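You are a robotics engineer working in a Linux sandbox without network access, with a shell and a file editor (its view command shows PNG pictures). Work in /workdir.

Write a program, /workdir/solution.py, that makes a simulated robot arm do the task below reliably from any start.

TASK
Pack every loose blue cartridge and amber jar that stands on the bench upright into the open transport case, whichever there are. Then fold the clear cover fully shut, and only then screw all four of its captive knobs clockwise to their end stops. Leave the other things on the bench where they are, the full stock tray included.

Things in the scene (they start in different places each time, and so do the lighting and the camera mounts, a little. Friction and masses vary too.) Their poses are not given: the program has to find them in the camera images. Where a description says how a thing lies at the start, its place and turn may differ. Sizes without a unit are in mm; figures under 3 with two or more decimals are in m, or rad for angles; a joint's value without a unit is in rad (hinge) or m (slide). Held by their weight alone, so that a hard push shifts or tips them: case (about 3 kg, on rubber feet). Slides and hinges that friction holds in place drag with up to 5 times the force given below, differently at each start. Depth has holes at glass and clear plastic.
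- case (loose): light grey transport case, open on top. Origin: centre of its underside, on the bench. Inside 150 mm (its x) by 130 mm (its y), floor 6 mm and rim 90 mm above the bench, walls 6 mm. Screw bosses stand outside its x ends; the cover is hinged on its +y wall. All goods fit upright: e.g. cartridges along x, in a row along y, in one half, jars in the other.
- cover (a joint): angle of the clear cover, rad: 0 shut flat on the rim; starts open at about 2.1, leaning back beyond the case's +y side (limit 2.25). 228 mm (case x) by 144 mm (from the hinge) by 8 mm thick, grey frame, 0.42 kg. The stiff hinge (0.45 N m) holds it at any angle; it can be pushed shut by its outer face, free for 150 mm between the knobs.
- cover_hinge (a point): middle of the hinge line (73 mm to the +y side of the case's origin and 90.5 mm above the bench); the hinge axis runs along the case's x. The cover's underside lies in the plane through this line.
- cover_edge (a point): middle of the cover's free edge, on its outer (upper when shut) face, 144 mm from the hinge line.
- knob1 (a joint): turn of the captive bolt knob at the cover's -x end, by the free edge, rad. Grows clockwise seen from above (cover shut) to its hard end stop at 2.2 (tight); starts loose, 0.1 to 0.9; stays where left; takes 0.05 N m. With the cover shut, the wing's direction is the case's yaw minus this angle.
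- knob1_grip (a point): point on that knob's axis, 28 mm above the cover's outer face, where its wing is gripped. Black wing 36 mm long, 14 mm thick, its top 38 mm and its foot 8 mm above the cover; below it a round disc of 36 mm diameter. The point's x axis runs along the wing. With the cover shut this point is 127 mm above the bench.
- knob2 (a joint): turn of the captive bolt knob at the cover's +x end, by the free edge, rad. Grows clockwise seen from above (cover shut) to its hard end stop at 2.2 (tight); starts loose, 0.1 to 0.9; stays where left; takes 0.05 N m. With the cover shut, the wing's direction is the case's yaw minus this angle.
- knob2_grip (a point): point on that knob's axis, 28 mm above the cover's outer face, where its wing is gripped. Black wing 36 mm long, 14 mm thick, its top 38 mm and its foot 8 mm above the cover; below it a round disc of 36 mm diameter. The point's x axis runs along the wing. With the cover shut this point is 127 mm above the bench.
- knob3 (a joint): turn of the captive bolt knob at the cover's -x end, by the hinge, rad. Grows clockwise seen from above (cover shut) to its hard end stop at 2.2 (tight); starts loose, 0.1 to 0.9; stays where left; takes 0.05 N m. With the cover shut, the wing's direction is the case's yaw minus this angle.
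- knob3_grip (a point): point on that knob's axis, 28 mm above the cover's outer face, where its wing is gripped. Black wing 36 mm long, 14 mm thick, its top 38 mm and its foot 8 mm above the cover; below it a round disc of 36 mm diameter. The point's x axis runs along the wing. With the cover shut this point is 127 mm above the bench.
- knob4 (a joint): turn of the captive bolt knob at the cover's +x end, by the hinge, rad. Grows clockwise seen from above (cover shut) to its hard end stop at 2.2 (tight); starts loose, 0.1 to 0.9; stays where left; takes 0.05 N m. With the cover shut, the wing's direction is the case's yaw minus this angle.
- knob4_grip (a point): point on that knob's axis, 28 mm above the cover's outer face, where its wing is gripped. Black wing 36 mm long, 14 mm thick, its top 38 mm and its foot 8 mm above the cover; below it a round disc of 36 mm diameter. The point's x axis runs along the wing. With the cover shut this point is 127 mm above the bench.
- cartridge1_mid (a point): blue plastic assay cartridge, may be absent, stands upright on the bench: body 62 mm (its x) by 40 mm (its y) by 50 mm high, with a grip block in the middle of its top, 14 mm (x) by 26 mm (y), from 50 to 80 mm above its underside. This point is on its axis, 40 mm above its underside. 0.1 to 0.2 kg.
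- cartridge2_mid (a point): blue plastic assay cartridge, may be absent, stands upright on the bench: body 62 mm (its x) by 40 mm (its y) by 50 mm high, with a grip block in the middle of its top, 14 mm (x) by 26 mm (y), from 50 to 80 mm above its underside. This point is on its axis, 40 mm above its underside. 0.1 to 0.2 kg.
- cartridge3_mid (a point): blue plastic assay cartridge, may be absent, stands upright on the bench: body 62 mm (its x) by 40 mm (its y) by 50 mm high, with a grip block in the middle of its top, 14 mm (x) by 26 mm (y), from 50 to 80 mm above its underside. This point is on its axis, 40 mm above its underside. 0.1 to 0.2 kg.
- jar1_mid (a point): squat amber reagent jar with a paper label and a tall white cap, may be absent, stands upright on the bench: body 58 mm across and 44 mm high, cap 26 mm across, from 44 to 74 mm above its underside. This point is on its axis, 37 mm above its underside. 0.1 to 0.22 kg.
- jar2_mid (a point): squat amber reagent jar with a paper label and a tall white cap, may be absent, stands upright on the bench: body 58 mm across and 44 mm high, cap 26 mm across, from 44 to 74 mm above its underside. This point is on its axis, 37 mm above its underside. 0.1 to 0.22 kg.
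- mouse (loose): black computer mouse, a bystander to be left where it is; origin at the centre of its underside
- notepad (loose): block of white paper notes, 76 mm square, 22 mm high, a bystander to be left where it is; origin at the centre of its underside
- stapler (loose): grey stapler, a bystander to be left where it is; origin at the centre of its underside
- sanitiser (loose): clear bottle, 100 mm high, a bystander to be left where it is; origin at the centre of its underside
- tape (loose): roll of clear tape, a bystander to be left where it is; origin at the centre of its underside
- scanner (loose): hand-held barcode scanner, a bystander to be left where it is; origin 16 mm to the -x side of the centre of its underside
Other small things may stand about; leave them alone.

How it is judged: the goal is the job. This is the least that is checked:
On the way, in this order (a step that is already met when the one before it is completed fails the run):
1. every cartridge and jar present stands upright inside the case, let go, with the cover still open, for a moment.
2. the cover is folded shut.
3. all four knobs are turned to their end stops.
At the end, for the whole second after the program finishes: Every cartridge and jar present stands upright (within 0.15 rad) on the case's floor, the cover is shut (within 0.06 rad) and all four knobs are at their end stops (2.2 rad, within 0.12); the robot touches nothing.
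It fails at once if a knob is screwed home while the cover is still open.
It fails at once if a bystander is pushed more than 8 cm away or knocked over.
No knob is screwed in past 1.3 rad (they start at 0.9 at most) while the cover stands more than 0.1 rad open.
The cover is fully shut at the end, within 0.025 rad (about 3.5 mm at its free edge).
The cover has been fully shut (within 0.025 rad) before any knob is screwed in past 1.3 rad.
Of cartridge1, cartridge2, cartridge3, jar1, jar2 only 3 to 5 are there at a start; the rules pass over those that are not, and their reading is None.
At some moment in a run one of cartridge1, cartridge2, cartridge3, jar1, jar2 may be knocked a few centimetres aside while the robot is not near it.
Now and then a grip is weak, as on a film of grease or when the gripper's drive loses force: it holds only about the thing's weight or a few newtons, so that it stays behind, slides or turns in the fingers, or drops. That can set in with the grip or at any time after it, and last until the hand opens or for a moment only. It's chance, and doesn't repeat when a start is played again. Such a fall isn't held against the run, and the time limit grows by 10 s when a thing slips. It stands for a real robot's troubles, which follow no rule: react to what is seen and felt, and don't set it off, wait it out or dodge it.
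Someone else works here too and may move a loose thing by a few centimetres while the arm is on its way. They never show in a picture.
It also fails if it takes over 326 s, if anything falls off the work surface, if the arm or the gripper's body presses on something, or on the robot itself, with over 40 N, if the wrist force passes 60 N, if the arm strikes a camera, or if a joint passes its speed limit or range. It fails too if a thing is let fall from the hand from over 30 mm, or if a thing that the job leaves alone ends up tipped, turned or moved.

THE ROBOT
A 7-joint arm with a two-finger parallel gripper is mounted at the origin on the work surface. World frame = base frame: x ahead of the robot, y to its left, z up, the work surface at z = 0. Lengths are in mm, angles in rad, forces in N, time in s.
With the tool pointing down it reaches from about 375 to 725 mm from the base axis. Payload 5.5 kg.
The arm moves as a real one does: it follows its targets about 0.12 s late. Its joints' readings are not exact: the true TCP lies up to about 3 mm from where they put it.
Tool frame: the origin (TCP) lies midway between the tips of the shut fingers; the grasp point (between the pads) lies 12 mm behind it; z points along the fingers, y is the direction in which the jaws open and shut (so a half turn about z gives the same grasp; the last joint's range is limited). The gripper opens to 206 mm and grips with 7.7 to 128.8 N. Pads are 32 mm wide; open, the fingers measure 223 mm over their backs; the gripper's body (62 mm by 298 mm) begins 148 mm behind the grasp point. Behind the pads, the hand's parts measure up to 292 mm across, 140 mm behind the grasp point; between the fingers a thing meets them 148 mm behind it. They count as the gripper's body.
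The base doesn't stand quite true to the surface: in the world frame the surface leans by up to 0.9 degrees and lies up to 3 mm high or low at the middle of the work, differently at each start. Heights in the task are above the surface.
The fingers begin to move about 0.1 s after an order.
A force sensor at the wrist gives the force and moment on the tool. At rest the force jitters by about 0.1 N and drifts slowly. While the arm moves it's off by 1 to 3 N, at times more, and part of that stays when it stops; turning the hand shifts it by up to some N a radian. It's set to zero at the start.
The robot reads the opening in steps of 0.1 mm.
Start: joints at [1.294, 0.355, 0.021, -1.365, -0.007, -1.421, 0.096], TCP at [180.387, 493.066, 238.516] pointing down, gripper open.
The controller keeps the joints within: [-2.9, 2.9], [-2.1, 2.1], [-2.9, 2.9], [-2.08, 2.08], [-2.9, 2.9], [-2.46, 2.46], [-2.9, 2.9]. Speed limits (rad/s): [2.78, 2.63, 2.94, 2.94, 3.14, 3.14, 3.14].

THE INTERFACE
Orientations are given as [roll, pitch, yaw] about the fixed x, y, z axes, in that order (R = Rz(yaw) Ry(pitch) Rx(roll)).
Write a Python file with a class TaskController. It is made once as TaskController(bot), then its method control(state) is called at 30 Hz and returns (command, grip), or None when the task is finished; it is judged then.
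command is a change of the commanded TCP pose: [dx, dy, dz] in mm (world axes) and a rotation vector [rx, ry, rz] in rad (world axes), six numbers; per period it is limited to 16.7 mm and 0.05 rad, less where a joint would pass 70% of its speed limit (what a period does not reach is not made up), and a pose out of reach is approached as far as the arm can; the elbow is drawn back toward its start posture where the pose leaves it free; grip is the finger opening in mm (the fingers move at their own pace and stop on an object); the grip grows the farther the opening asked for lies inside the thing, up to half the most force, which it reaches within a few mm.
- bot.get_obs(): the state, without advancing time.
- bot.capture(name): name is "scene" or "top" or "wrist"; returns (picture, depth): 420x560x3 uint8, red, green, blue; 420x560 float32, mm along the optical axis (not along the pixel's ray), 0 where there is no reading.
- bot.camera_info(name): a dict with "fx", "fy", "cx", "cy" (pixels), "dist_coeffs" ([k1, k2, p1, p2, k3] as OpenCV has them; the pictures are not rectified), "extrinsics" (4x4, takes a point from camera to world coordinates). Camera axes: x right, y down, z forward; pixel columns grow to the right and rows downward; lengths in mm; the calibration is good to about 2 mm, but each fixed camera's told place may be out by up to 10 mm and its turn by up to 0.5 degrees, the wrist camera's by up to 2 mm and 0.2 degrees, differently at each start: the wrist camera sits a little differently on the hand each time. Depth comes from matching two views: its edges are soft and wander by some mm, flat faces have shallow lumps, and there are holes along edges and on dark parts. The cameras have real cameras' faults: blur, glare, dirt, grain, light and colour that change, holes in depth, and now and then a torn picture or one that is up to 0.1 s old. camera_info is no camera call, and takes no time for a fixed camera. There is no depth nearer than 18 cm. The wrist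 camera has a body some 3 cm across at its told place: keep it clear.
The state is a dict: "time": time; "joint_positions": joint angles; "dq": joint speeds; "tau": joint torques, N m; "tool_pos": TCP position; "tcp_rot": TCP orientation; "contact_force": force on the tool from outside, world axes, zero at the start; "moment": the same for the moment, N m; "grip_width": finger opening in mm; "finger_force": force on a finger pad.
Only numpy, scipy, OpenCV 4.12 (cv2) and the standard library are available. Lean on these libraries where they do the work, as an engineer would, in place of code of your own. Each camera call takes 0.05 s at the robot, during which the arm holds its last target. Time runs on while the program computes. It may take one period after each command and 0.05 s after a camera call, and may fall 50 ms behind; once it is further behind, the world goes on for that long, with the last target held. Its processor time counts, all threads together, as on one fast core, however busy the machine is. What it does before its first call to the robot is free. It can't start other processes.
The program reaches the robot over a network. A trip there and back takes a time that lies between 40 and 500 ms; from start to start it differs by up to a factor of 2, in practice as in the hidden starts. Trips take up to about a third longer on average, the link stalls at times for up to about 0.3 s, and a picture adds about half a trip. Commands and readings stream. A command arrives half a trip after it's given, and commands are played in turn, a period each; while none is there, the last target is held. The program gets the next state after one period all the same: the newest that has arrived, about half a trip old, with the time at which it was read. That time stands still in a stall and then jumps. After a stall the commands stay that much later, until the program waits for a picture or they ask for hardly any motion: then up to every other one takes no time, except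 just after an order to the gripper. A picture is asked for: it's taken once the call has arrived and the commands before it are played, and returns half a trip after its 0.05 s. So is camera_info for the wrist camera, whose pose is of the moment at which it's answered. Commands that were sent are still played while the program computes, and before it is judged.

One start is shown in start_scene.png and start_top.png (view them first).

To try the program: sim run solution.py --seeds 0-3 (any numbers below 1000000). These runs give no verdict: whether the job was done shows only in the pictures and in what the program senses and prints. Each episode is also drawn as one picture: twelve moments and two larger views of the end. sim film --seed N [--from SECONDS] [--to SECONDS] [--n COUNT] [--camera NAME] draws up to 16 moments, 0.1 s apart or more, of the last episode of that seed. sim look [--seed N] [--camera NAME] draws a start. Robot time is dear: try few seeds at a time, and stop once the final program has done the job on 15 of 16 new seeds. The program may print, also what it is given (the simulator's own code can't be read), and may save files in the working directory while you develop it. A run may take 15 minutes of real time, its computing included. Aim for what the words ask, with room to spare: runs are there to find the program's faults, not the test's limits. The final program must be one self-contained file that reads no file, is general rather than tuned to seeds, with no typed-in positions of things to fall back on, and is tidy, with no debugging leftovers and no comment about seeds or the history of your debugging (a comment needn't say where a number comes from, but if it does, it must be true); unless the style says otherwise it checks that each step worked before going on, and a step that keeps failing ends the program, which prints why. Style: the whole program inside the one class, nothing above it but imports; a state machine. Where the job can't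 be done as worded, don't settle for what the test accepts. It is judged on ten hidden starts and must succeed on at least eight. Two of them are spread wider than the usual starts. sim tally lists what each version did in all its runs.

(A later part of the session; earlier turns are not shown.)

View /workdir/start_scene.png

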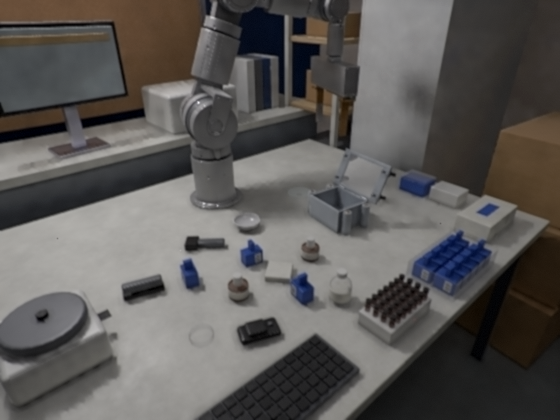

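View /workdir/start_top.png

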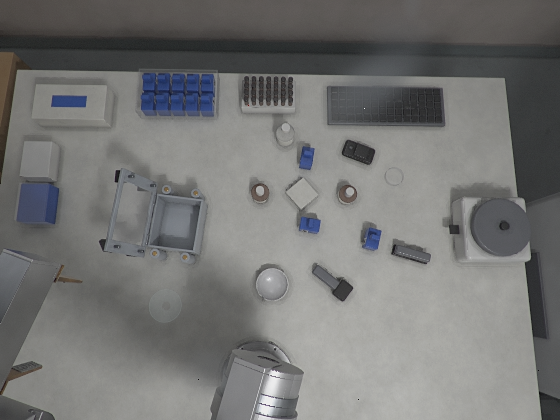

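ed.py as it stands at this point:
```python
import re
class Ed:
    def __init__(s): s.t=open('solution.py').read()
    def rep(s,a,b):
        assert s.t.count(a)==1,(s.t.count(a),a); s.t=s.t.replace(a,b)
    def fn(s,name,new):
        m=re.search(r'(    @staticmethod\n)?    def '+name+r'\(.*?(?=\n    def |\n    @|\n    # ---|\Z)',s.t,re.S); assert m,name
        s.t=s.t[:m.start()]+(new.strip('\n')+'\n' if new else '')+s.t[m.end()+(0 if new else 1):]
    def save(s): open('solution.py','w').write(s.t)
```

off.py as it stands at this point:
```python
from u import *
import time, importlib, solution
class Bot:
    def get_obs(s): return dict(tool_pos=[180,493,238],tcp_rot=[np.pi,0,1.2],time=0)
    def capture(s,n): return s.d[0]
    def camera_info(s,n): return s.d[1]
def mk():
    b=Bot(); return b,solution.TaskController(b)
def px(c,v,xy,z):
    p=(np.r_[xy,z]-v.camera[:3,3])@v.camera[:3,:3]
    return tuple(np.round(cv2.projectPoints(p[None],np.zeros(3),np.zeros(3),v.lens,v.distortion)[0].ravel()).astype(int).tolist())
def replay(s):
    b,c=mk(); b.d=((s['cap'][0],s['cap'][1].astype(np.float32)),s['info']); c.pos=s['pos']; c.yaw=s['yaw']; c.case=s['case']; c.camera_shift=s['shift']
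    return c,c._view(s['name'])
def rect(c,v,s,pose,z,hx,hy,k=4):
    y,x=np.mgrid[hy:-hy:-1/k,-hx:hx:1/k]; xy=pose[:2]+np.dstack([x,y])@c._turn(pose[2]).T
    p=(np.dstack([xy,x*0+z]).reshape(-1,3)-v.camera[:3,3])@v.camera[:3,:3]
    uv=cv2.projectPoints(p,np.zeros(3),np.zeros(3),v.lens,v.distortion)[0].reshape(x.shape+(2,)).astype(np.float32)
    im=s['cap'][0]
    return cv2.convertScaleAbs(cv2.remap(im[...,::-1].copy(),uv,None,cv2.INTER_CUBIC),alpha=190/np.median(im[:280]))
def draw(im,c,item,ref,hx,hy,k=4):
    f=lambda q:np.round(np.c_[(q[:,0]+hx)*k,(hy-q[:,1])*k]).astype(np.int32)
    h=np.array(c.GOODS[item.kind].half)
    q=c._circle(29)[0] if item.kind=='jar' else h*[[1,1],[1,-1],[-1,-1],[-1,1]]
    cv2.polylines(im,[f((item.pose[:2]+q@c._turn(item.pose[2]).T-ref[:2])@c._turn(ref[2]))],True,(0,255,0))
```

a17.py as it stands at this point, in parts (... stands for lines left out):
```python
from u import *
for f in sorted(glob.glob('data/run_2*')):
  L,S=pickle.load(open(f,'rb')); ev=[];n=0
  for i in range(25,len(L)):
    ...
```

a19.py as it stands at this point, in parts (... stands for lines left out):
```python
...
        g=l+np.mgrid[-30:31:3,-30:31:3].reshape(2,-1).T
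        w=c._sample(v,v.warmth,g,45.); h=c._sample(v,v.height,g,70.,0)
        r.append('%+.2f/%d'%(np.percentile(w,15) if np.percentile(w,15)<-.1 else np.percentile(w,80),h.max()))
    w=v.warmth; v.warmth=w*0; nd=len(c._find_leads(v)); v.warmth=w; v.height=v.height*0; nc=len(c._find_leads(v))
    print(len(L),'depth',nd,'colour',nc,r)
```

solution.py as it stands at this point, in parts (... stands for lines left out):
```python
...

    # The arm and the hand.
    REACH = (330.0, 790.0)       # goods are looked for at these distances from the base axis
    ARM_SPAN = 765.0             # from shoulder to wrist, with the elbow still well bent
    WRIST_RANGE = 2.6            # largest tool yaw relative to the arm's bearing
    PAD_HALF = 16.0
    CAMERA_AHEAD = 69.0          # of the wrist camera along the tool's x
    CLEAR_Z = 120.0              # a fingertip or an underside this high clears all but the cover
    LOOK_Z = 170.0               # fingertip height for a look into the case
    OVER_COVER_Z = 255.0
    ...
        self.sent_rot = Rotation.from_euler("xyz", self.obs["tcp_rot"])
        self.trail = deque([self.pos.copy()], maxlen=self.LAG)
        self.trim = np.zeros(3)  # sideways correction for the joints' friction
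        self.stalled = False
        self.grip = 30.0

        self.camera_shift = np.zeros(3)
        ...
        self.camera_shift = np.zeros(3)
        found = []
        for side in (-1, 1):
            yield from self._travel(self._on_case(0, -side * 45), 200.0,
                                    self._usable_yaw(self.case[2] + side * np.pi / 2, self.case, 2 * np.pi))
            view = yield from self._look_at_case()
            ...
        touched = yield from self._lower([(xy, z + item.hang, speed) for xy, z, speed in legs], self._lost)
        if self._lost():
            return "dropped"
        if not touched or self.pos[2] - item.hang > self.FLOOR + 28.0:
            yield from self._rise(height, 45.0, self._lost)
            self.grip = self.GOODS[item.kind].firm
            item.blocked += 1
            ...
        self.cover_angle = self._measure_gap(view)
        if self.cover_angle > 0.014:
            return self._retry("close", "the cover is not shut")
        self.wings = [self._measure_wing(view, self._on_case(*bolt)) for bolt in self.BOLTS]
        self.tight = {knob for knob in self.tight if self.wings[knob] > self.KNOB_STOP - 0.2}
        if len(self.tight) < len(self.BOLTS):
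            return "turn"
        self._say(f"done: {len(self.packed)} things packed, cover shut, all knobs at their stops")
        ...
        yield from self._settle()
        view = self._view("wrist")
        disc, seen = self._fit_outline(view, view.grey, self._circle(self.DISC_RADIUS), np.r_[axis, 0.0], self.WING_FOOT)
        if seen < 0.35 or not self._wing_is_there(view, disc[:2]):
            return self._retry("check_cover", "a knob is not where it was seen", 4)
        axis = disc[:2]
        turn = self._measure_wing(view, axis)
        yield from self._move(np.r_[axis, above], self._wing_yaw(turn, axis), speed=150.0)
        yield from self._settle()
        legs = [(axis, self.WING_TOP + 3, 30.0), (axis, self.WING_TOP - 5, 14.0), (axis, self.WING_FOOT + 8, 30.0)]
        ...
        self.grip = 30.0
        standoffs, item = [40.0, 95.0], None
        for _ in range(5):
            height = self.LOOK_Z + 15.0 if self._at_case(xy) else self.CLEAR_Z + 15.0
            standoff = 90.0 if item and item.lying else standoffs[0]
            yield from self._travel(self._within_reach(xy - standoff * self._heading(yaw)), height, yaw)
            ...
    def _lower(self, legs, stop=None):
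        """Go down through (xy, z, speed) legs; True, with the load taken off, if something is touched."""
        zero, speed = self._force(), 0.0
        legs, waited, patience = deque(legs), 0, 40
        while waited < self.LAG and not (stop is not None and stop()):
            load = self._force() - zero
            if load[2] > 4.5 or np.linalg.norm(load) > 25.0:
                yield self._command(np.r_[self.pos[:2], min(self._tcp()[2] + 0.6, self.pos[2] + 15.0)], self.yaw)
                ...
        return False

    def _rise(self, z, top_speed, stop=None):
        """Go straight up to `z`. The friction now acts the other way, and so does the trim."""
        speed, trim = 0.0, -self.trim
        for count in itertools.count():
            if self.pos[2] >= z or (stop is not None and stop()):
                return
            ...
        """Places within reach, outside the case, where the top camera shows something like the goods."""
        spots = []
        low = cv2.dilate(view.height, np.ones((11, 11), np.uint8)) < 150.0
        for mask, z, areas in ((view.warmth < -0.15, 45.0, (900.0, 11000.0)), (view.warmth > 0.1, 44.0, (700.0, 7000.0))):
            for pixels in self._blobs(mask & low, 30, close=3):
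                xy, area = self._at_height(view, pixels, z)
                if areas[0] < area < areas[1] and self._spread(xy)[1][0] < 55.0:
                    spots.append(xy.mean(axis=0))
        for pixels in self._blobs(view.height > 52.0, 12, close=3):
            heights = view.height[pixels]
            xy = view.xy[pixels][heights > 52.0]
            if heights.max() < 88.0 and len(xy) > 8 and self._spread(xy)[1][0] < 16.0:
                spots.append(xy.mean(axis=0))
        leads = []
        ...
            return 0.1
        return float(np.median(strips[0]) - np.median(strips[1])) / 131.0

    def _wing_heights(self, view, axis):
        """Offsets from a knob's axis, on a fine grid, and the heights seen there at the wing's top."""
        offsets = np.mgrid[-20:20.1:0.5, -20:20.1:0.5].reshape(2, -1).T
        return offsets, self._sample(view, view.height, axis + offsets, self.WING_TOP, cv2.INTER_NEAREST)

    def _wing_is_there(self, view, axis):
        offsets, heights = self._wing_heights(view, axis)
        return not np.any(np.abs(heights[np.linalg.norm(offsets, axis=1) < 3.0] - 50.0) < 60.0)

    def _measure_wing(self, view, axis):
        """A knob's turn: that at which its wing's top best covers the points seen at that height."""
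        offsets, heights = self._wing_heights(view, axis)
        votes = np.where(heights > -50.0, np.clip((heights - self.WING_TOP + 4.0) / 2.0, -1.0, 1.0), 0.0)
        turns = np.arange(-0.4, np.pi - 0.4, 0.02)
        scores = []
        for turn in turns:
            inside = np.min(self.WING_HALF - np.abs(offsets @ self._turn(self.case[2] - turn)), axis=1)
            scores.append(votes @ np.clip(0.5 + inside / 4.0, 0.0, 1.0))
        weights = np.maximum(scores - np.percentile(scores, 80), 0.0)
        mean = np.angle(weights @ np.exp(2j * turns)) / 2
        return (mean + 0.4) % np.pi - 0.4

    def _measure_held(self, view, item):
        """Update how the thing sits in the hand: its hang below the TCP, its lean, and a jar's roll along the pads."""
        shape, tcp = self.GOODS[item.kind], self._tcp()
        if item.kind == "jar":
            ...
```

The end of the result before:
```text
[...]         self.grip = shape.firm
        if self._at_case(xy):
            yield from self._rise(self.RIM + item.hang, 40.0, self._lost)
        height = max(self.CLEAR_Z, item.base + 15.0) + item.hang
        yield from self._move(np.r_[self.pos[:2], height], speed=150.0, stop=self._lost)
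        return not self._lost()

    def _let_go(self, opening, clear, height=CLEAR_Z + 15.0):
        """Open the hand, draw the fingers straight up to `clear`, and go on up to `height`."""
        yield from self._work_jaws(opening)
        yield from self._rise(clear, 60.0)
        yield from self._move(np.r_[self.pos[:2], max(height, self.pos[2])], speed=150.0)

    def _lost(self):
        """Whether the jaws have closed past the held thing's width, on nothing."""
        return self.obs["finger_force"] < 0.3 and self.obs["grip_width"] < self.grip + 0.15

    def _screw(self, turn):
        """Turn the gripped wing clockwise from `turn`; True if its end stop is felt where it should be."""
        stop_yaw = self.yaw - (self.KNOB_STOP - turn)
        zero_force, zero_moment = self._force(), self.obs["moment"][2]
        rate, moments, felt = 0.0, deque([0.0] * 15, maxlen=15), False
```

```bash
cd /workdir; cat > e11.py <<'E'
from ed import Ed
e=Ed()
e.rep("-side * 45), 200.0","-side * 22), 200.0")
e.rep('''        if not touched or self.pos[2] - item.hang > self.FLOOR + 28.0:
''','''        if touched and self.pos[2] - item.hang > self.FLOOR + 12.0:
            self._measure_held(self._view("wrist"), item)  # it may only have slid down in the fingers
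        if not touched or self.pos[2] - item.hang > self.FLOOR + 12.0:
''')
e.rep('''        self.wings = [self._measure_wing(view, self._on_case(*bolt)) for bolt in self.BOLTS]
        self.tight = {knob for knob in self.tight if self.wings[knob] > self.KNOB_STOP - 0.2}
''','''        self.wings = [self._measure_wing(view, self._on_case(*bolt))[0] for bolt in self.BOLTS]
        doubtful = {knob for knob in self.tight if self.wings[knob] < self.KNOB_STOP - 0.2}
        if doubtful:
            self.tight -= doubtful
            return self._retry("turn", "a knob that felt tight does not look it", 2)
''')
e.rep('''        if seen < 0.35 or not self._wing_is_there(view, disc[:2]):
            return self._retry("check_cover", "a knob is not where it was seen", 4)
        axis = disc[:2]
        turn = self._measure_wing(view, axis)
''','''        axis = disc[:2] if seen > 0.5 else axis
        turn, match = self._measure_wing(view, axis)
        if match < 0.2:
            return self._retry("check_cover", "a knob is not where it was seen", 4)
''')
e.fn('_wing_heights','')
e.fn('_wing_is_there','')
e.fn('_measure_wing','''
    def _measure_wing(self, view, axis):
        """A knob's turn, at which its wing's top best covers the points at that height, and how well (up to 1)."""
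        offsets = np.mgrid[-20:20.1:0.5, -20:20.1:0.5].reshape(2, -1).T
        heights = self._sample(view, view.height, axis + offsets, self.WING_TOP, cv2.INTER_NEAREST)
        votes = np.where(heights > -50.0, np.clip((heights - self.WING_TOP + 4.0) / 2.0, -1.0, 1.0), 0.0)
        turns = np.arange(-0.4, np.pi - 0.4, 0.02)
        scores = []
        for turn in turns:
            inside = np.min(self.WING_HALF - np.abs(offsets @ self._turn(self.case[2] - turn)), axis=1)
            scores.append(np.average(votes, weights=np.clip(0.5 + inside / 4.0, 0.0, 1.0)))
        weights = np.maximum(scores - np.percentile(scores, 80), 0.0)
        mean = np.angle(weights @ np.exp(2j * turns)) / 2
        return (mean + 0.4) % np.pi - 0.4, max(scores)
''')
e.rep("        self.stalled = False\n","        self.descended = False\n        self.stalled = False\n")
e.rep("        legs, waited, patience = deque(legs), 0, 40\n","        legs, waited, patience = deque(legs), 0, 40\n        self.descended = True\n")
e.rep('''        """Go straight up to `z`. The friction now acts the other way, and so does the trim."""
        speed, trim = 0.0, -self.trim
''','''        """Go straight up to `z`. After a descent the friction acts the other way, and so must the trim."""
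        speed, trim = 0.0, -self.trim if self.descended else self.trim.copy()
        self.descended = False
''')
e.rep("if self._at_case(xy) else self.CLEAR_Z + 15.0","if self._at_case(xy) else self.CLEAR_Z + 22.0")
e.rep("clears all but the cover","clears the loose things and the rim")
e.rep("# from shoulder to wrist, with the elbow still well bent","# the wrist is kept within about this distance of the shoulder")
e.rep('''        for mask, z, areas in ((view.warmth < -0.15, 45.0, (900.0, 11000.0)), (view.warmth > 0.1, 44.0, (700.0, 7000.0))):
            for pixels in self._blobs(mask & low, 30, close=3):
                xy, area = self._at_height(view, pixels, z)
                if areas[0] < area < areas[1] and''','''        amber_glass = (view.warmth > 0.045) & (view.height < -50.0)
        for mask, areas in ((view.warmth < -0.15, (900.0, 11000.0)), (amber_glass, (600.0, 7000.0))):
            for pixels in self._blobs(mask & low, 30, close=3):
                xy, area = self._at_height(view, pixels, 45.0)
                if areas[0] < area < areas[1] and''')
e.rep("if heights.max() < 88.0 and","if 60.0 < heights.max() < 93.0 and")
e.save()
E
python3 e11.py; sed -i 's/v.height=v.height\*0;/v.height=np.minimum(v.height,0);/' a19.py; python3 a19.py; cat > a20.py <<'E'
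from off import *
for f in sorted(glob.glob('data/run_2*')):
  L,S=pickle.load(open(f,'rb')); r=[]
  for s in S:
    if s['state']=='turn':
      c,v=replay(s); ax=min((c._on_case(*b) for b in c.BOLTS),key=lambda p:np.linalg.norm(p-s['pos'][:2]-55*c._heading(s['yaw'])))
      d,seen=c._fit_outline(v,v.grey,c._circle(18),np.r_[ax,0],106.5); t,m=c._measure_wing(v,d[:2]); m2=max(c._measure_wing(v,ax+16*c._heading(a))[1] for a in (c.case[2]-t,c.case[2]-t+3.14))
      r.append('%.2f/%.1f/%.2f/%.2f'%(seen,np.linalg.norm(d[:2]-ax),m,m2))
    if s['state']=='recheck':
      c,v=replay(s); r.append(len(c._find_leads(v)))
  print(r)
E
python3 a20.py; awk 'length>120{print FILENAME": "FNR": "length}' solution.py; sed -n '520,$p' solution.py
```

```text
4 depth 4 colour 4 ['-0.33/78', '-0.32/77', '+0.11/75', '+0.11/80']
4 depth 4 colour 4 ['-0.34/81', '-0.34/76', '-0.34/76', '+0.10/78']
3 depth 3 colour 4 ['-0.36/84', '-0.30/88', '+0.06/81']
3 depth 3 colour 3 ['-0.25/83', '-0.22/77', '+0.09/79']
4 depth 4 colour 5 ['-0.32/72', '-0.33/77', '+0.06/83', '+0.07/79']
5 depth 5 colour 5 ['-0.34/78', '-0.33/81', '-0.30/78', '+0.11/79', '+0.11/76']
4 depth 4 colour 4 ['-0.27/81', '-0.27/73', '+0.09/77', '+0.10/79']
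3 depth 3 colour 3 ['-0.33/78', '-0.31/78', '+0.07/76']
5 depth 5 colour 5 ['-0.33/81', '-0.33/82', '-0.34/78', '+0.06/79', '+0.07/78']
5 depth 5 colour 5 ['-0.36/76', '-0.35/80', '-0.33/80', '+0.10/77', '+0.09/81']
5 depth 5 colour 6 ['-0.31/80', '-0.31/76', '-0.32/77', '+0.11/75', '+0.10/79']
3 depth 3 colour 3 ['-0.29/79', '-0.28/76', '+0.09/79']
[1, 1, 1, 1, '0.25/4.8/0.46/0.44', '0.58/2.3/0.76/0.20', '0.64/2.4/0.79/0.46', '0.58/2.6/0.74/0.35', '0.75/4.9/0.73/0.40']
[0, 0, '0.64/1.2/0.62/0.32', '0.64/1.2/0.73/0.49', '0.72/0.3/0.64/0.19', '0.58/0.6/0.67/0.42']
[0, 0, '0.72/0.8/0.70/0.31', '0.64/1.2/0.72/0.45', '0.64/0.9/0.62/0.01', '0.64/1.0/0.67/0.31']
[0, 0, '0.64/1.0/0.72/0.18', '0.75/0.4/0.76/0.46', '0.61/1.3/0.77/0.41', '0.61/3.7/0.70/0.41']
[0, 0, '0.78/0.7/0.60/0.31', '0.67/1.1/0.69/0.38', '0.72/1.6/0.73/0.46', '0.81/1.5/0.71/0.38']
[0, 0, '0.72/0.5/0.67/0.22', '0.67/0.5/0.71/0.38', '0.81/0.2/0.67/0.13', '0.61/1.2/0.70/0.45']
[0, 0, '0.83/1.6/0.70/0.35', '0.83/1.9/0.72/0.50', '0.86/1.2/0.72/0.43', '0.78/1.9/0.74/0.41']
[0, 0, '0.56/0.7/0.74/0.19', '0.81/0.6/0.79/0.47', '0.61/0.6/0.77/0.24', '0.61/0.7/0.71/0.37']
[0, 0, '0.69/1.8/0.67/0.17', '0.58/0.8/0.74/0.47', '0.67/0.9/0.68/0.11', '0.56/1.6/0.65/0.43']
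[0, 0, '0.69/1.5/0.73/0.38', '0.83/0.9/0.76/0.48', '0.83/0.4/0.70/0.22', '0.78/1.1/0.72/0.42']
[]
[]
[]
[]
[0, 0, '0.69/1.8/0.65/0.16', '0.69/0.8/0.67/0.26', '0.50/1.1/0.75/0.48', '0.61/0.8/0.63/0.05', '0.53/0.9/0.65/0.43']
[0, 0, '0.78/1.6/0.64/0.42', '0.69/0.6/0.55/0.33']
solution.py: 440: 121
solution.py: 657: 121
solution.py: 1011: 122
solution.py: 1028: 121
solution.py: 1091: 122
solution.py: 1197: 125
solution.py: 1199: 122
solution.py: 1200: 125
solution.py: 1204: 130
solution.py: 1251: 121
        return self.obs["finger_force"] < 0.3 and self.obs["grip_width"] < self.grip + 0.15

    def _screw(self, turn):
        """Turn the gripped wing clockwise from `turn`; True if its end stop is felt where it should be."""
        stop_yaw = self.yaw - (self.KNOB_STOP - turn)
        zero_force, zero_moment = self._force(), self.obs["moment"][2]
        rate, moments, felt = 0.0, deque([0.0] * 15, maxlen=15), False
        while self.yaw > stop_yaw - 0.1 and abs(self.obs["joint_positions"][6]) < 2.86:
            moment, load = self.obs["moment"][2] - zero_moment, self._force() - zero_force
            left = self._wrap(self.obs["tcp_rot"][2] - stop_yaw)
            if moment > 0.8 or (left < 0.05 and moment > max(moments[0], 0.1) + 0.12):
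                felt = left < 0.08
                break
            if self.obs["grip_width"] > 2 * self.WING_HALF[1] + 5.0 or np.linalg.norm(load) > 40.0:
                break
            if not self.stalled:
                rate = min(rate + 0.1, 0.9, 0.09 + 3.5 * max(self.yaw - stop_yaw - 0.02, 0.0))
                moments.append(moment)
                self.trim += [0.004, 0.004, 0.001] * (load - np.clip(load, -5.0, 5.0))
            yield self._command(self.pos, self.yaw - (0.0 if self.stalled else rate / self.RATE))
        yield self._command(self.pos, self.yaw + np.clip(self._wrap(self.obs["tcp_rot"][2] - self.yaw), 0.0, 0.03))
        return felt and self.obs["grip_width"] < 2 * self.WING_HALF[1] + 2.0

    def _wing_yaw(self, turn, axis):
        """Tool yaw along a wing from which the last joint has most room for the rest of the turn."""
        halfway = self.case[2] - (turn + self.KNOB_STOP) / 2
        bearing = np.arctan2(axis[1], axis[0])
        return bearing + self._wrap(halfway - bearing, np.pi) + (self.KNOB_STOP - turn) / 2

    def _cover_down(self):
        return self.cover_angle is not None and self.cover_angle < 0.2

    def _grasp_yaw(self, item):
        if item.lying:
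            return self._usable_yaw(item.pose[2], item.pose, np.pi)
        if item.kind == "cartridge":
            return self._usable_yaw(item.pose[2] + np.pi / 2, item.pose, np.pi)
        bearing = np.arctan2(item.pose[1], item.pose[0])
        return np.clip(self.yaw, bearing - self.WRIST_RANGE, bearing + self.WRIST_RANGE)

    def _look_at_case(self):
        """Update the case's pose from a wrist picture; returns that view, or None."""
        yield from self._settle()
        for _ in range(3):
            view = self._view("wrist")
            pose = self._find_open_case(view)
            if pose is not None:
                self.case = pose
                self.cover_angle = self._measure_cover(view) or self.cover_angle
                return view
            yield from self._move(self.pos + [0, 0, 25.0])
            yield from self._settle()
        return None

    def _look_inside(self, x=0.0):
        """The goods at the case, seen from straight above it; None if the case is not found."""
        self.grip = 30.0
        for _ in range(3):
            spot = self._on_case(x, -self.CAMERA_AHEAD)
            yield from self._travel(spot, self.LOOK_Z, self._case_yaw())
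            view = yield from self._look_at_case()
            if view is None:
                return None
            if np.linalg.norm(self._on_case(x, -self.CAMERA_AHEAD) - spot) < 15.0:
                break
        goods = self._find_goods(view)
        self._note_leads(goods)
        return self._packed_among(goods)

    def _stand_clear(self):
        """Take the hand over the cover's edge, where it hides neither goods nor case."""
        yield from self._travel(self._within_reach(self._on_case(0, 185.0)), self.OVER_COVER_Z, self._case_yaw())
        yield from self._settle()

    # ------------------------------------------------------------------ layout of the case

    def _on_case(self, x, y):
        return self.case[:2] + self._turn(self.case[2]) @ [x, y]

    def _in_case(self, xy):
        """Bench points (..., 2) in the case's frame."""
        return (xy - self.case[:2]) @ self._turn(self.case[2])

    def _at_case(self, pose):
        return bool(np.all(np.abs(self._in_case(pose[:2])) < self.INSIDE + 10.0))

    def _case_yaw(self):
        """Tool yaw for work at the case: jaws along its x, camera towards its hinge."""
        return self._usable_yaw(self.case[2] + np.pi / 2, self.case, 2 * np.pi)

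    def _without(self, item):
        return [other for other in self.packed if other is not item]

    def _packed_among(self, goods):
        """Those of the goods that are at the case, each with its bounding box in the case's frame."""
        packed = [item for item in goods if self._at_case(item.pose)]
        for item in packed:
            item.centre, item.half = self._in_case(item.pose[:2]), np.array(self.GOODS[item.kind].half)
            if item.kind == "cartridge":
                skew = max(abs(self._wrap(item.pose[2] - self.case[2], np.pi)) - 0.04, 0.0)
                item.half = np.abs(self._turn(skew)) @ item.half
        return packed

    def _off_slot(self, item):
        shape = self.GOODS[item.kind]
        return (abs(item.centre[0] - shape.lane) / 3 + min(abs(item.centre[1] - y) for y in shape.slots)
                + item.half[1] - shape.half[1])

    def _plan_slot(self, kind, others):
        """The first free slot for a kind, and the y at which to enter it clear of the walls."""
        shape = self.GOODS[kind]
        spans = [(other.centre[1], other.half[1]) for other in others
                 if abs(other.centre[0] - shape.lane) < other.half[0] + shape.half[0] + 1.0]
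        for y in shape.slots:
            low = max([-self.INSIDE[1]] + [mid + half for mid, half in spans if mid <= y]) + shape.half[1]
            high = min([self.INSIDE[1]] + [mid - half for mid, half in spans if mid > y]) - shape.half[1]
            middle = (low + high) / 2
            goal = middle if high - low < 14.0 else np.clip(y, low + 1.0, high - 1.0)
            if high - low > 2.5 and abs(goal - y) < 7.0:
                return SimpleNamespace(x=shape.lane, y=goal, entry=goal + np.clip(middle - goal, -6.0, 6.0))
        return None

    def _push_point(self, angle):
        """TCP place at which the fingers' edge just touches the cover at this angle."""
        along = np.array([-np.cos(angle), np.sin(angle)])
        face = np.array([self.HINGE_Y, self.HINGE_Z]) + self.COVER_THICKNESS * np.array([np.sin(angle), np.cos(angle)])
        y, z = face + (self.COVER_LENGTH - 17.0) * along
        y = max(y, face[0] + self.COVER_LENGTH * along[0])
        return np.r_[self._on_case(0, y + self.PAD_HALF), z]

    def _find_free_spot(self, near):
        """(x, y, direction of the neck) near a place, with room for a thing and for the tipped hand behind it."""
        ring = self._circle(35.0, 12)[0]
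        outline = [(self._on_case(*xy), self.RIM) for xy in self._rectangle([114.0, 75.0])[0]]
        outline += [(self._on_case(x, y), 220.0) for x in range(-120, 121, 20) for y in (110.0, 170.0)]
        outline += [(xy, 80.0) for lead in self.leads for xy in lead + ring]
        points = np.r_[self.clutter + np.r_[self.top_shift, 0.0], [np.r_[xy, z] for xy, z in outline]]
        spots = [np.r_[radius * self._heading(bearing), bearing + turn] for radius in (440.0, 480.0, 520.0, 560.0, 600.0)
                 for bearing in np.arange(-1.0, 0.8, 0.07) for turn in (1.57, -1.57, 1.25, -1.25)]
        for spot in sorted(spots, key=lambda spot: np.linalg.norm(spot[:2] - near)):
            ahead, aside = ((points[:, :2] - spot[:2]) @ self._turn(spot[2])).T
            behind, aside = -ahead, np.abs(aside)
            ceiling = np.select([(behind > -45.0) & (behind < 75.0) & (aside < 55.0),                   # the thing
                                 (behind > 215.0) & (behind < 315.0) & (aside < 55.0),                  # the camera
                                 (behind > 0.0) & (behind < 480.0) & (aside < np.where(behind > 125.0, 175.0, 55.0))],
                                [0.0, 55.0, 40.0 + 0.28 * behind], np.inf)
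            if not np.any(points[:, 2] > ceiling):
                return spot
        return None

    def _note_leads(self, goods):
        for item in goods:
            xy = item.pose[:2]
            if not self._at_case(xy):
                self.leads = [lead for lead in self.leads if np.linalg.norm(lead - xy) > 30.0] + [xy.copy()]

    # ------------------------------------------------------------------ motion

    @staticmethod
    def _turn(angle):
        return np.array([[np.cos(angle), -np.sin(angle)], [np.sin(angle), np.cos(angle)]])

    @staticmethod
    def _heading(angle):
        return np.array([np.cos(angle), np.sin(angle)])

    @staticmethod
    def _wrap(angle, period=2 * np.pi):
        return (angle + period / 2) % period - period / 2

    @staticmethod
    def _within_reach(xy):
        radius = np.linalg.norm(xy)
        return xy * np.clip(radius, 380.0, 720.0) / radius

    def _usable_yaw(self, yaw, place, period):
        """Of yaw + k * period, the one nearest the present yaw that the last joint allows at `place`."""
        bearing = np.arctan2(place[1], place[0])
        options = bearing + self._wrap(yaw - bearing, period) + period * np.array([-1, 0, 1])
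        return min(options, key=lambda a: abs(a - self.yaw) + 100 * max(abs(a - bearing) - self.WRIST_RANGE, 0))

    def _to_world(self, point):
        return self.frame[:3, :3] @ point + self.frame[:3, 3]

    def _to_bench(self, point):
        return (point - self.frame[:3, 3]) @ self.frame[:3, :3]

    def _tcp(self):
        return self._to_bench(np.array(self.obs["tool_pos"]))

    def _force(self):
        return np.array(self.obs["contact_force"])

    def _attitude(self):
        """The tool's orientation: square to the bench, or leaning outwards where the arm is too short for that."""
        x, y, z = self.pos
        radius = np.hypot(x, y)
        excess = radius - np.sqrt(max(self.ARM_SPAN ** 2 - (z + 50.0) ** 2, 0.0))
        outwards = Rotation.from_rotvec(np.clip(excess / 400.0, 0.0, 0.3) * np.array([y, -x, 0.0]) / radius)
        return outwards * Rotation.from_euler("xyz", [np.pi, self.pitch, self.yaw])

    def _command(self, pos, yaw):
        """The change of the commanded pose that leads to this place and yaw."""
        self.pos, self.yaw = np.array(pos, float), float(yaw)
        self.trail.append(self.pos)
        lean = (Rotation.from_matrix(self.frame[:3, :3]) * self.tilt.inv()).as_rotvec()
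        self.tilt = Rotation.from_rotvec(0.1 * lean) * self.tilt
        rot = self.tilt * self._attitude()
        shift = self._to_world(self.pos + self.trim) - self.sent_pos
        spin = (rot * self.sent_rot.inv()).as_rotvec()
        self.sent_pos, self.sent_rot = self.sent_pos + shift, rot
        return np.r_[shift, spin]

    def _hold(self, seconds):
        for _ in range(round(seconds * self.RATE)):
            yield self._command(self.pos, self.yaw)

    def _move(self, goal, yaw=None, speed=250.0, pitch=None, stop=None):
        """A straight move with soft ramps; True if `stop()` cut it short."""
        start, start_yaw, start_pitch = self.pos, self.yaw, self.pitch
        turn = 0.0 if yaw is None else yaw - start_yaw
        tip = 0.0 if pitch is None else pitch - start_pitch
        length, angle = np.linalg.norm(goal - start), abs(turn) + 2.5 * abs(tip)
        cruise = max(length / speed, angle / 1.2, 1e-3)
        ramp = max(min(length / cruise / 600.0, np.sqrt(length / 600.0)),
                   min(angle / cruise / 4.0, np.sqrt(angle / 4.0)), 0.1)
        pace = np.convolve(np.ones(int(np.ceil(max(cruise, ramp) * self.RATE))),
                           np.hanning(int(ramp * self.RATE) + 4)[1:-1])
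        for share in np.cumsum(pace) / pace.sum():
            if stop is not None and stop():
                return True
            self.trim *= 0.85
            self.pitch = start_pitch + share * tip
            yield self._command(start + share * (goal - start), start_yaw + share * turn)
        return False

    def _travel(self, xy, z, yaw, hang=0.0, stop=None):
        """Move to a place above the bench, keeping above the open cover wherever that is in the way."""
        x, y = self._in_case(np.linspace(self.pos[:2], xy, 40)).T
        at_cover = (np.abs(x) < 160.0) & (y > (43.0 if hang else 60.0)) & (y < 240.0)
        goals = [(np.r_[xy, z], yaw)]
        if at_cover.any() and not self._cover_down():
            height = max(self.OVER_COVER_Z + hang, z)
            goals = [(np.r_[self.pos[:2], max(height, self.pos[2])], self.yaw), (np.r_[xy, height], yaw),
                     (np.r_[xy, height if at_cover[-1] else z], yaw)]
        for goal, goal_yaw in goals:
            if np.linalg.norm(goal - self.pos) > 0.5 or abs(goal_yaw - self.yaw) > 1e-3:
< truncated lines 286-542 >
...rom its rim and its raised cover as the top camera sees them."""
        rim = np.r_[self._rectangle(self.INSIDE + 3)[0], np.repeat(self.BOLTS, 4, axis=0)]
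        hollow = np.r_[self._rectangle(self.INSIDE - 25)[0], np.linspace([-80, -100], [80, -100], 16)]
        cover = np.r_[np.linspace([-105, 140], [105, 140], 20), np.linspace([-100, 105], [-100, 140], 6),
                      np.linspace([100, 105], [100, 140], 6)]
        bands = [(60.0, 115.0, 1.0, rim, hollow[-16:] if self.packed else hollow), (130.0, 235.0, 0.6, cover, cover[:0])]
        return self._match_heights(view, bands, np.array([100.0, -750.0]), (170, 300), 5.0,
                                   np.arange(-np.pi, np.pi, 0.08), 0.7)

    def _find_leads(self, view):
        """Places within reach, outside the case, where the top camera shows something like the goods."""
        spots = []
        low = cv2.dilate(view.height, np.ones((11, 11), np.uint8)) < 150.0
        amber_glass = (view.warmth > 0.045) & (view.height < -50.0)
        for mask, areas in ((view.warmth < -0.15, (900.0, 11000.0)), (amber_glass, (600.0, 7000.0))):
            for pixels in self._blobs(mask & low, 30, close=3):
                xy, area = self._at_height(view, pixels, 45.0)
                if areas[0] < area < areas[1] and self._spread(xy)[1][0] < 55.0:
                    spots.append(xy.mean(axis=0))
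        for pixels in self._blobs(view.height > 52.0, 12, close=3):
            heights = view.height[pixels]
            xy = view.xy[pixels][heights > 52.0]
            if 60.0 < heights.max() < 93.0 and len(xy) > 8 and self._spread(xy)[1][0] < 16.0:
                spots.append(xy.mean(axis=0))
        leads = []
        for xy in spots:
            x, y = self._in_case(xy + self.top_shift)
            on_case = abs(x) < 118.0 and -80.0 < y < 190.0
            if (self.REACH[0] < np.linalg.norm(xy) < self.REACH[1] and xy[0] > 100.0 and not on_case
                    and all(np.linalg.norm(xy - lead) > 35.0 for lead in leads)):
                leads.append(xy)
        return leads

    def _match_bolts(self, marks, support):
        """The case pose near the known one that puts the most bolts on `marks`, by a rigid fit."""
        best = (0.0, None)
        for (a, b), (i, j) in itertools.product(itertools.combinations(marks, 2), itertools.permutations(range(4), 2)):
            seen, model = b - a, self.BOLTS[j] - self.BOLTS[i]
            yaw = np.arctan2(seen[1], seen[0]) - np.arctan2(model[1], model[0])
            if abs(np.linalg.norm(seen) - np.linalg.norm(model)) > 3.0 or abs(self._wrap(yaw - self.case[2])) > 0.6:
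                continue
            expected = a + (self.BOLTS - self.BOLTS[i]) @ self._turn(yaw).T
            gaps = np.linalg.norm(expected[:, None] - np.array(marks), axis=2)
            hit = gaps.min(axis=1) < 4.0
            model, seen = self.BOLTS[hit], np.array(marks)[gaps.argmin(axis=1)[hit]]
            product = (model - model.mean(axis=0)).T @ (seen - seen.mean(axis=0))
            yaw = self.case[2] + self._wrap(np.arctan2(product[0, 1] - product[1, 0], np.trace(product)) - self.case[2])
            pose = np.r_[seen.mean(axis=0) - self._turn(yaw) @ model.mean(axis=0), yaw]
            fit = support(pose)
            if fit > 0.5 and hit.sum() + fit > best[0]:
                best = (hit.sum() + fit, pose)
        return best[1]

    def _find_open_case(self, view):
        """The case's pose from the brass inserts in its bosses, checked against the height of its rim."""
        marks = []
        for pixels in self._blobs(view.warmth > 0.08, 40, close=3):
            xy, area = self._at_height(view, pixels, self.INSERT_Z)
            if 80.0 < area < 260.0:
                long, short = self._spread(xy)[1]
                if long < 1.25 * short:
                    pose, seen = self._fit_outline(view, -view.tint, self._circle(self.INSERT_RADIUS, 20),
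                                                   np.r_[xy.mean(axis=0), 0.0], self.INSERT_Z)
                    if seen > 0.6:
                        marks.append(pose[:2])
        rim = self._rectangle(self.INSIDE + 3)[0]

        def support(pose):
            heights = self._sample(view, view.height, pose[:2] + rim @ self._turn(pose[2]).T, self.RIM, cv2.INTER_NEAREST)
            on_rim = np.sum(np.abs(heights - self.RIM) < 12.0)
            return on_rim / (on_rim + np.sum((heights > -50.0) & (heights < self.RIM - 25.0)) + 3)

        return self._match_bolts(marks, support)

    def _measure_cover(self, view):
        """The angle of the raised cover, from the inner face of its frame; None if it is not seen."""
        raised = view.height > self.RIM + 20.0
        x, y = self._in_case(view.xy[raised]).T
        out, up = self.HINGE_Y - y, view.height[raised] - self.HINGE_Z
        radius = np.hypot(out, up)
        frame = (np.abs(x) > 84.0) & (np.abs(x) < 112.0) & (radius > 50.0) & (radius < 138.0)
        return float(np.median(np.arctan2(up, out)[frame])) if frame.sum() > 200 else None

    def _find_shut_case(self, view):
        """The case's pose from the frame of a cover that lies on it; None if there is no such cover."""
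        top = self.HINGE_Z + self.COVER_THICKNESS
        half = np.array([114.0, self.COVER_LENGTH / 2])
        band = (top - 5.0, self.WING_TOP + 10.0, 1.0, self._rectangle(half - 5.0)[0], self._rectangle(half + 5.0)[0])
        pose = self._match_heights(view, [band], self.case[:2] - 200.0, (134, 134), 3.0,
                                   self.case[2] + np.arange(-0.42, 0.43, 0.03), 0.6)
        if pose is None:
            return None
        pose, _ = self._fit_outline(view, self._relief(view, top), self._rectangle(half, 20), pose, top)
        return np.r_[pose[:2] - self._turn(pose[2]) @ [0.0, self.HINGE_Y - half[1]], pose[2]]

    def _measure_gap(self, view):
        """The angle of a nearly shut cover, from its frame's height at the free edge and at the hinge."""
        x, y = np.moveaxis(self._in_case(view.xy), -1, 0)
        frame = (np.abs(x) < 70.0) & (view.height > self.RIM) & (view.height < self.WING_TOP)
        strips = [view.height[frame & (np.abs(y - middle) < 3.5)] for middle in (-65.0, 66.0)]
        if min(len(strip) for strip in strips) < 50:
            return 0.1
        return float(np.median(strips[0]) - np.median(strips[1])) / 131.0

    def _measure_wing(self, view, axis):
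        """A knob's turn, at which its wing's top best covers the points at that height, and how well (up to 1)."""
        offsets = np.mgrid[-20:20.1:0.5, -20:20.1:0.5].reshape(2, -1).T
        heights = self._sample(view, view.height, axis + offsets, self.WING_TOP, cv2.INTER_NEAREST)
        votes = np.where(heights > -50.0, np.clip((heights - self.WING_TOP + 4.0) / 2.0, -1.0, 1.0), 0.0)
        turns = np.arange(-0.4, np.pi - 0.4, 0.02)
        scores = []
        for turn in turns:
            inside = np.min(self.WING_HALF - np.abs(offsets @ self._turn(self.case[2] - turn)), axis=1)
            scores.append(np.average(votes, weights=np.clip(0.5 + inside / 4.0, 0.0, 1.0)))
        weights = np.maximum(scores - np.percentile(scores, 80), 0.0)
        mean = np.angle(weights @ np.exp(2j * turns)) / 2
        return (mean + 0.4) % np.pi - 0.4, max(scores)

    def _measure_held(self, view, item):
        """Update how the thing sits in the hand: its hang below the TCP, its lean, and a jar's roll along the pads."""
        shape, tcp = self.GOODS[item.kind], self._tcp()
        if item.kind == "jar":
            points, normals = self._circle(shape.half[0], 72)
            front = normals[:, 0] > 0.6
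            pose, seen = self._fit_outline(view, -view.tint, (points[front], normals[front]),
                                           np.r_[tcp[:2] + item.ahead * self._heading(self.yaw), self.yaw],
                                           tcp[2] - item.hang + shape.body - 9.0)  # top edge of the label
            if seen > 0.7:
                item.ahead = (pose[:2] - tcp[:2]) @ self._heading(self.yaw)
        ahead, aside = np.moveaxis((view.xy - tcp[:2]) @ self._turn(self.yaw), -1, 0)
        ahead, up = ahead - item.ahead, view.height - tcp[2]
        if item.kind == "cartridge":
            face, patch = shape.body, (np.abs(ahead) < 14.0) & (np.abs(np.abs(aside) - 23.0) < 4.0)
        else:
            face, patch = shape.top, np.hypot(ahead, aside) < 8.0
        patch &= (up > face - item.hang - 35.0) & (up < face - item.hang + 12.0)
        item.lean = 0.0
        if patch.sum() > 40:
            level, item.lean = least_squares(lambda p: p[0] + p[1] * ahead[patch] - up[patch],
                                             [np.median(up[patch]), 0.0], loss="soft_l1", f_scale=0.4).x
            if abs(face - level - item.hang) > 2.5:
                item.hang = face - level

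    def _find_goods(self, view, ceiling=None):
        """The upright cartridges and jars within reach, and below the hand, that a wrist picture shows.

        Blocks and caps are sought as raised patches; colour parts a block from a wall close beside it.
        """
        found = []
        below_hand = view.height < (ceiling or self.pos[2] - 8.0)
        for pixels in self._blobs((view.warmth < view.blue) & below_hand, 300):
            heights = view.height[pixels]
            tops = np.zeros_like(below_hand)
            tops[pixels] = heights > max(np.percentile(heights, 97) - 12.0, 65.0)
            found += [self._fit_cartridge(view, block) for block in self._blobs(tops, 80, close=3)]
        raised = cv2.medianBlur((below_hand & (view.height > 64.0)).astype(np.uint8), 5)
        for pixels in self._blobs(raised, 120):
            found.append(self._fit_jar(view, pixels) or self._fit_cartridge(view, pixels))
        goods = []
        for item in sorted(filter(None, found), key=lambda item: abs(item.top_area - self.GOODS[item.kind].top_area)):
            if (self.REACH[0] < np.linalg.norm(item.pose[:2]) < self.REACH[1]
                    and all(np.linalg.norm(item.pose[:2] - other.pose[:2]) > 25.0 for other in goods)):
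                goods.append(item)
        return goods

    def _find_fallen(self, view, xy, radius):
        """The cartridges and jars that lie on their sides near `xy`: matched by their heights, checked by colour."""
        nearby = (np.linalg.norm(view.xy - xy, axis=2) < radius + 40.0) & (view.height < 70.0)
        if np.sum(nearby & (view.height > 25.0)) < 500:
            return []
        fallen = []
        for lying, base in itertools.product(self.LYING, (0.0, self.FLOOR) if self._at_case(xy) else (0.0,)):
            to_neck = np.array([self.GOODS[lying.kind].body / 2 + 15.0, 0.0])
            back, neck = (self._rectangle(np.array(part[:2]) - 3.0, 6)[0] for part in (lying.back, lying.neck))
            around_back, around_neck = (self._rectangle(np.array(part[:2]) + 5.0, 6)[0] for part in (lying.back, lying.neck))
            bands = [(base + lying.back[2] - 4.0, base + lying.back[2] + 4.0, 0.5, back, around_back),
                     (base + lying.neck[2] - 4.0, base + lying.neck[2] + 4.0, 0.5, to_neck + neck, to_neck + around_neck)]
            pose = self._match_heights(view, bands, xy - radius, (int(radius),) * 2, 2.0, np.arange(0, 2 * np.pi, 0.1), 0.55)
            if pose is None or not self.REACH[0] < np.linalg.norm(pose[:2]) < self.REACH[1]:
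                continue
            skin = self._rectangle([20.0, 14.0])[0]
            warmth = np.nan_to_num(self._sample(view, view.warmth, pose[:2] + skin @ self._turn(pose[2]).T, base + lying.back[2]))
            if np.percentile(warmth, 35) < -0.1 if lying.kind == "cartridge" else np.percentile(warmth, 80) > 0.05:
                fallen.append(SimpleNamespace(kind=lying.kind, pose=pose, base=base, lying=lying))
        return fallen

    def _flat_top(self, view, pixels):
        """Height, points and area of the level top among some pixels."""
        heights = view.height[pixels]
        level = np.median(heights[heights >= np.percentile(heights, 30)])
        on_top = (np.abs(heights - level) < 6.0) | (heights < -50.0)
        return (level, *self._at_height(view, (pixels[0][on_top], pixels[1][on_top]), level))

    def _fit_cartridge(self, view, block):
        """The cartridge of which some pixels are the grip block, if there is one."""
        shape = self.GOODS["cartridge"]
        level, xy, area = self._flat_top(view, block)
        if not 0.55 < area / shape.top_area < 1.7 or np.linalg.norm(xy[0]) > self.REACH[1] + 20.0:
            return None
        base, centre = level - shape.top, xy.mean(axis=0)
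        across, z = self._spread(xy)[0] + np.pi / 2, base + shape.body
        outline = self._rectangle(np.array(shape.half) - self.CHAMFER)
        for layer in (view.tint, self._relief(view, z)):
            pose, seen = max((self._fit_outline(view, layer, outline, np.r_[centre, across + turn], z)
                              for turn in (0.0, -0.15, 0.15)), key=lambda fit: fit[1])
            if seen > (0.3 if base > 3.0 else 0.55) and np.linalg.norm(pose[:2] - centre) < 6.0:
                break
        else:
            pose = np.r_[centre, across]
        if base > 3.0:
            pose[:2] = centre  # in the case, walls and neighbours blur the body's outline
        face = pose[:2] + self._rectangle(0.8 * np.array(shape.half))[0] @ self._turn(pose[2]).T
        heights = self._sample(view, view.height, face, z, cv2.INTER_NEAREST)
        warmth = np.nan_to_num(self._sample(view, view.warmth, face, z))
        glared = base < 3.0 and np.mean(np.abs(heights - z) < 5.0) > 0.6 and np.percentile(warmth, 25) < -0.03
        if np.mean(warmth < 0.8 * view.blue) < 0.6 and not glared:
            return None
        return SimpleNamespace(kind="cartridge", pose=pose, base=base, top_area=area, lying=None)

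    def _fit_jar(self, view, cap):
        """The jar of which some pixels are the cap, if amber glass lies around them."""
        shape = self.GOODS["jar"]
        level, xy, area = self._flat_top(view, cap)
        if not 0.55 < area / shape.top_area < 1.6:
            return None
        base, centre = level - shape.top, xy.mean(axis=0)
        shoulder = centre + self._circle(22.0)[0]
        glass = np.mean(self._sample(view, view.height, shoulder, base + shape.body, cv2.INTER_NEAREST) < -50.0)
        amber = np.nan_to_num(self._sample(view, view.warmth, shoulder, base + shape.body)) - np.median(view.warmth[cap])
        if glass < 0.62 or np.median(amber) < (0.015 if base < 12.0 else 0.04):
            return None
        pose, seen = self._fit_outline(view, -view.tint, self._circle(shape.half[0] - 2 * self.CHAMFER),
                                       np.r_[centre, 0.0], base + shape.body)
        if seen < 0.4 or np.linalg.norm(pose[:2] - centre) > 6.0:
            pose = np.r_[centre, 0.0]
        return SimpleNamespace(kind="jar", pose=pose, base=base, top_area=area, lying=None)
```

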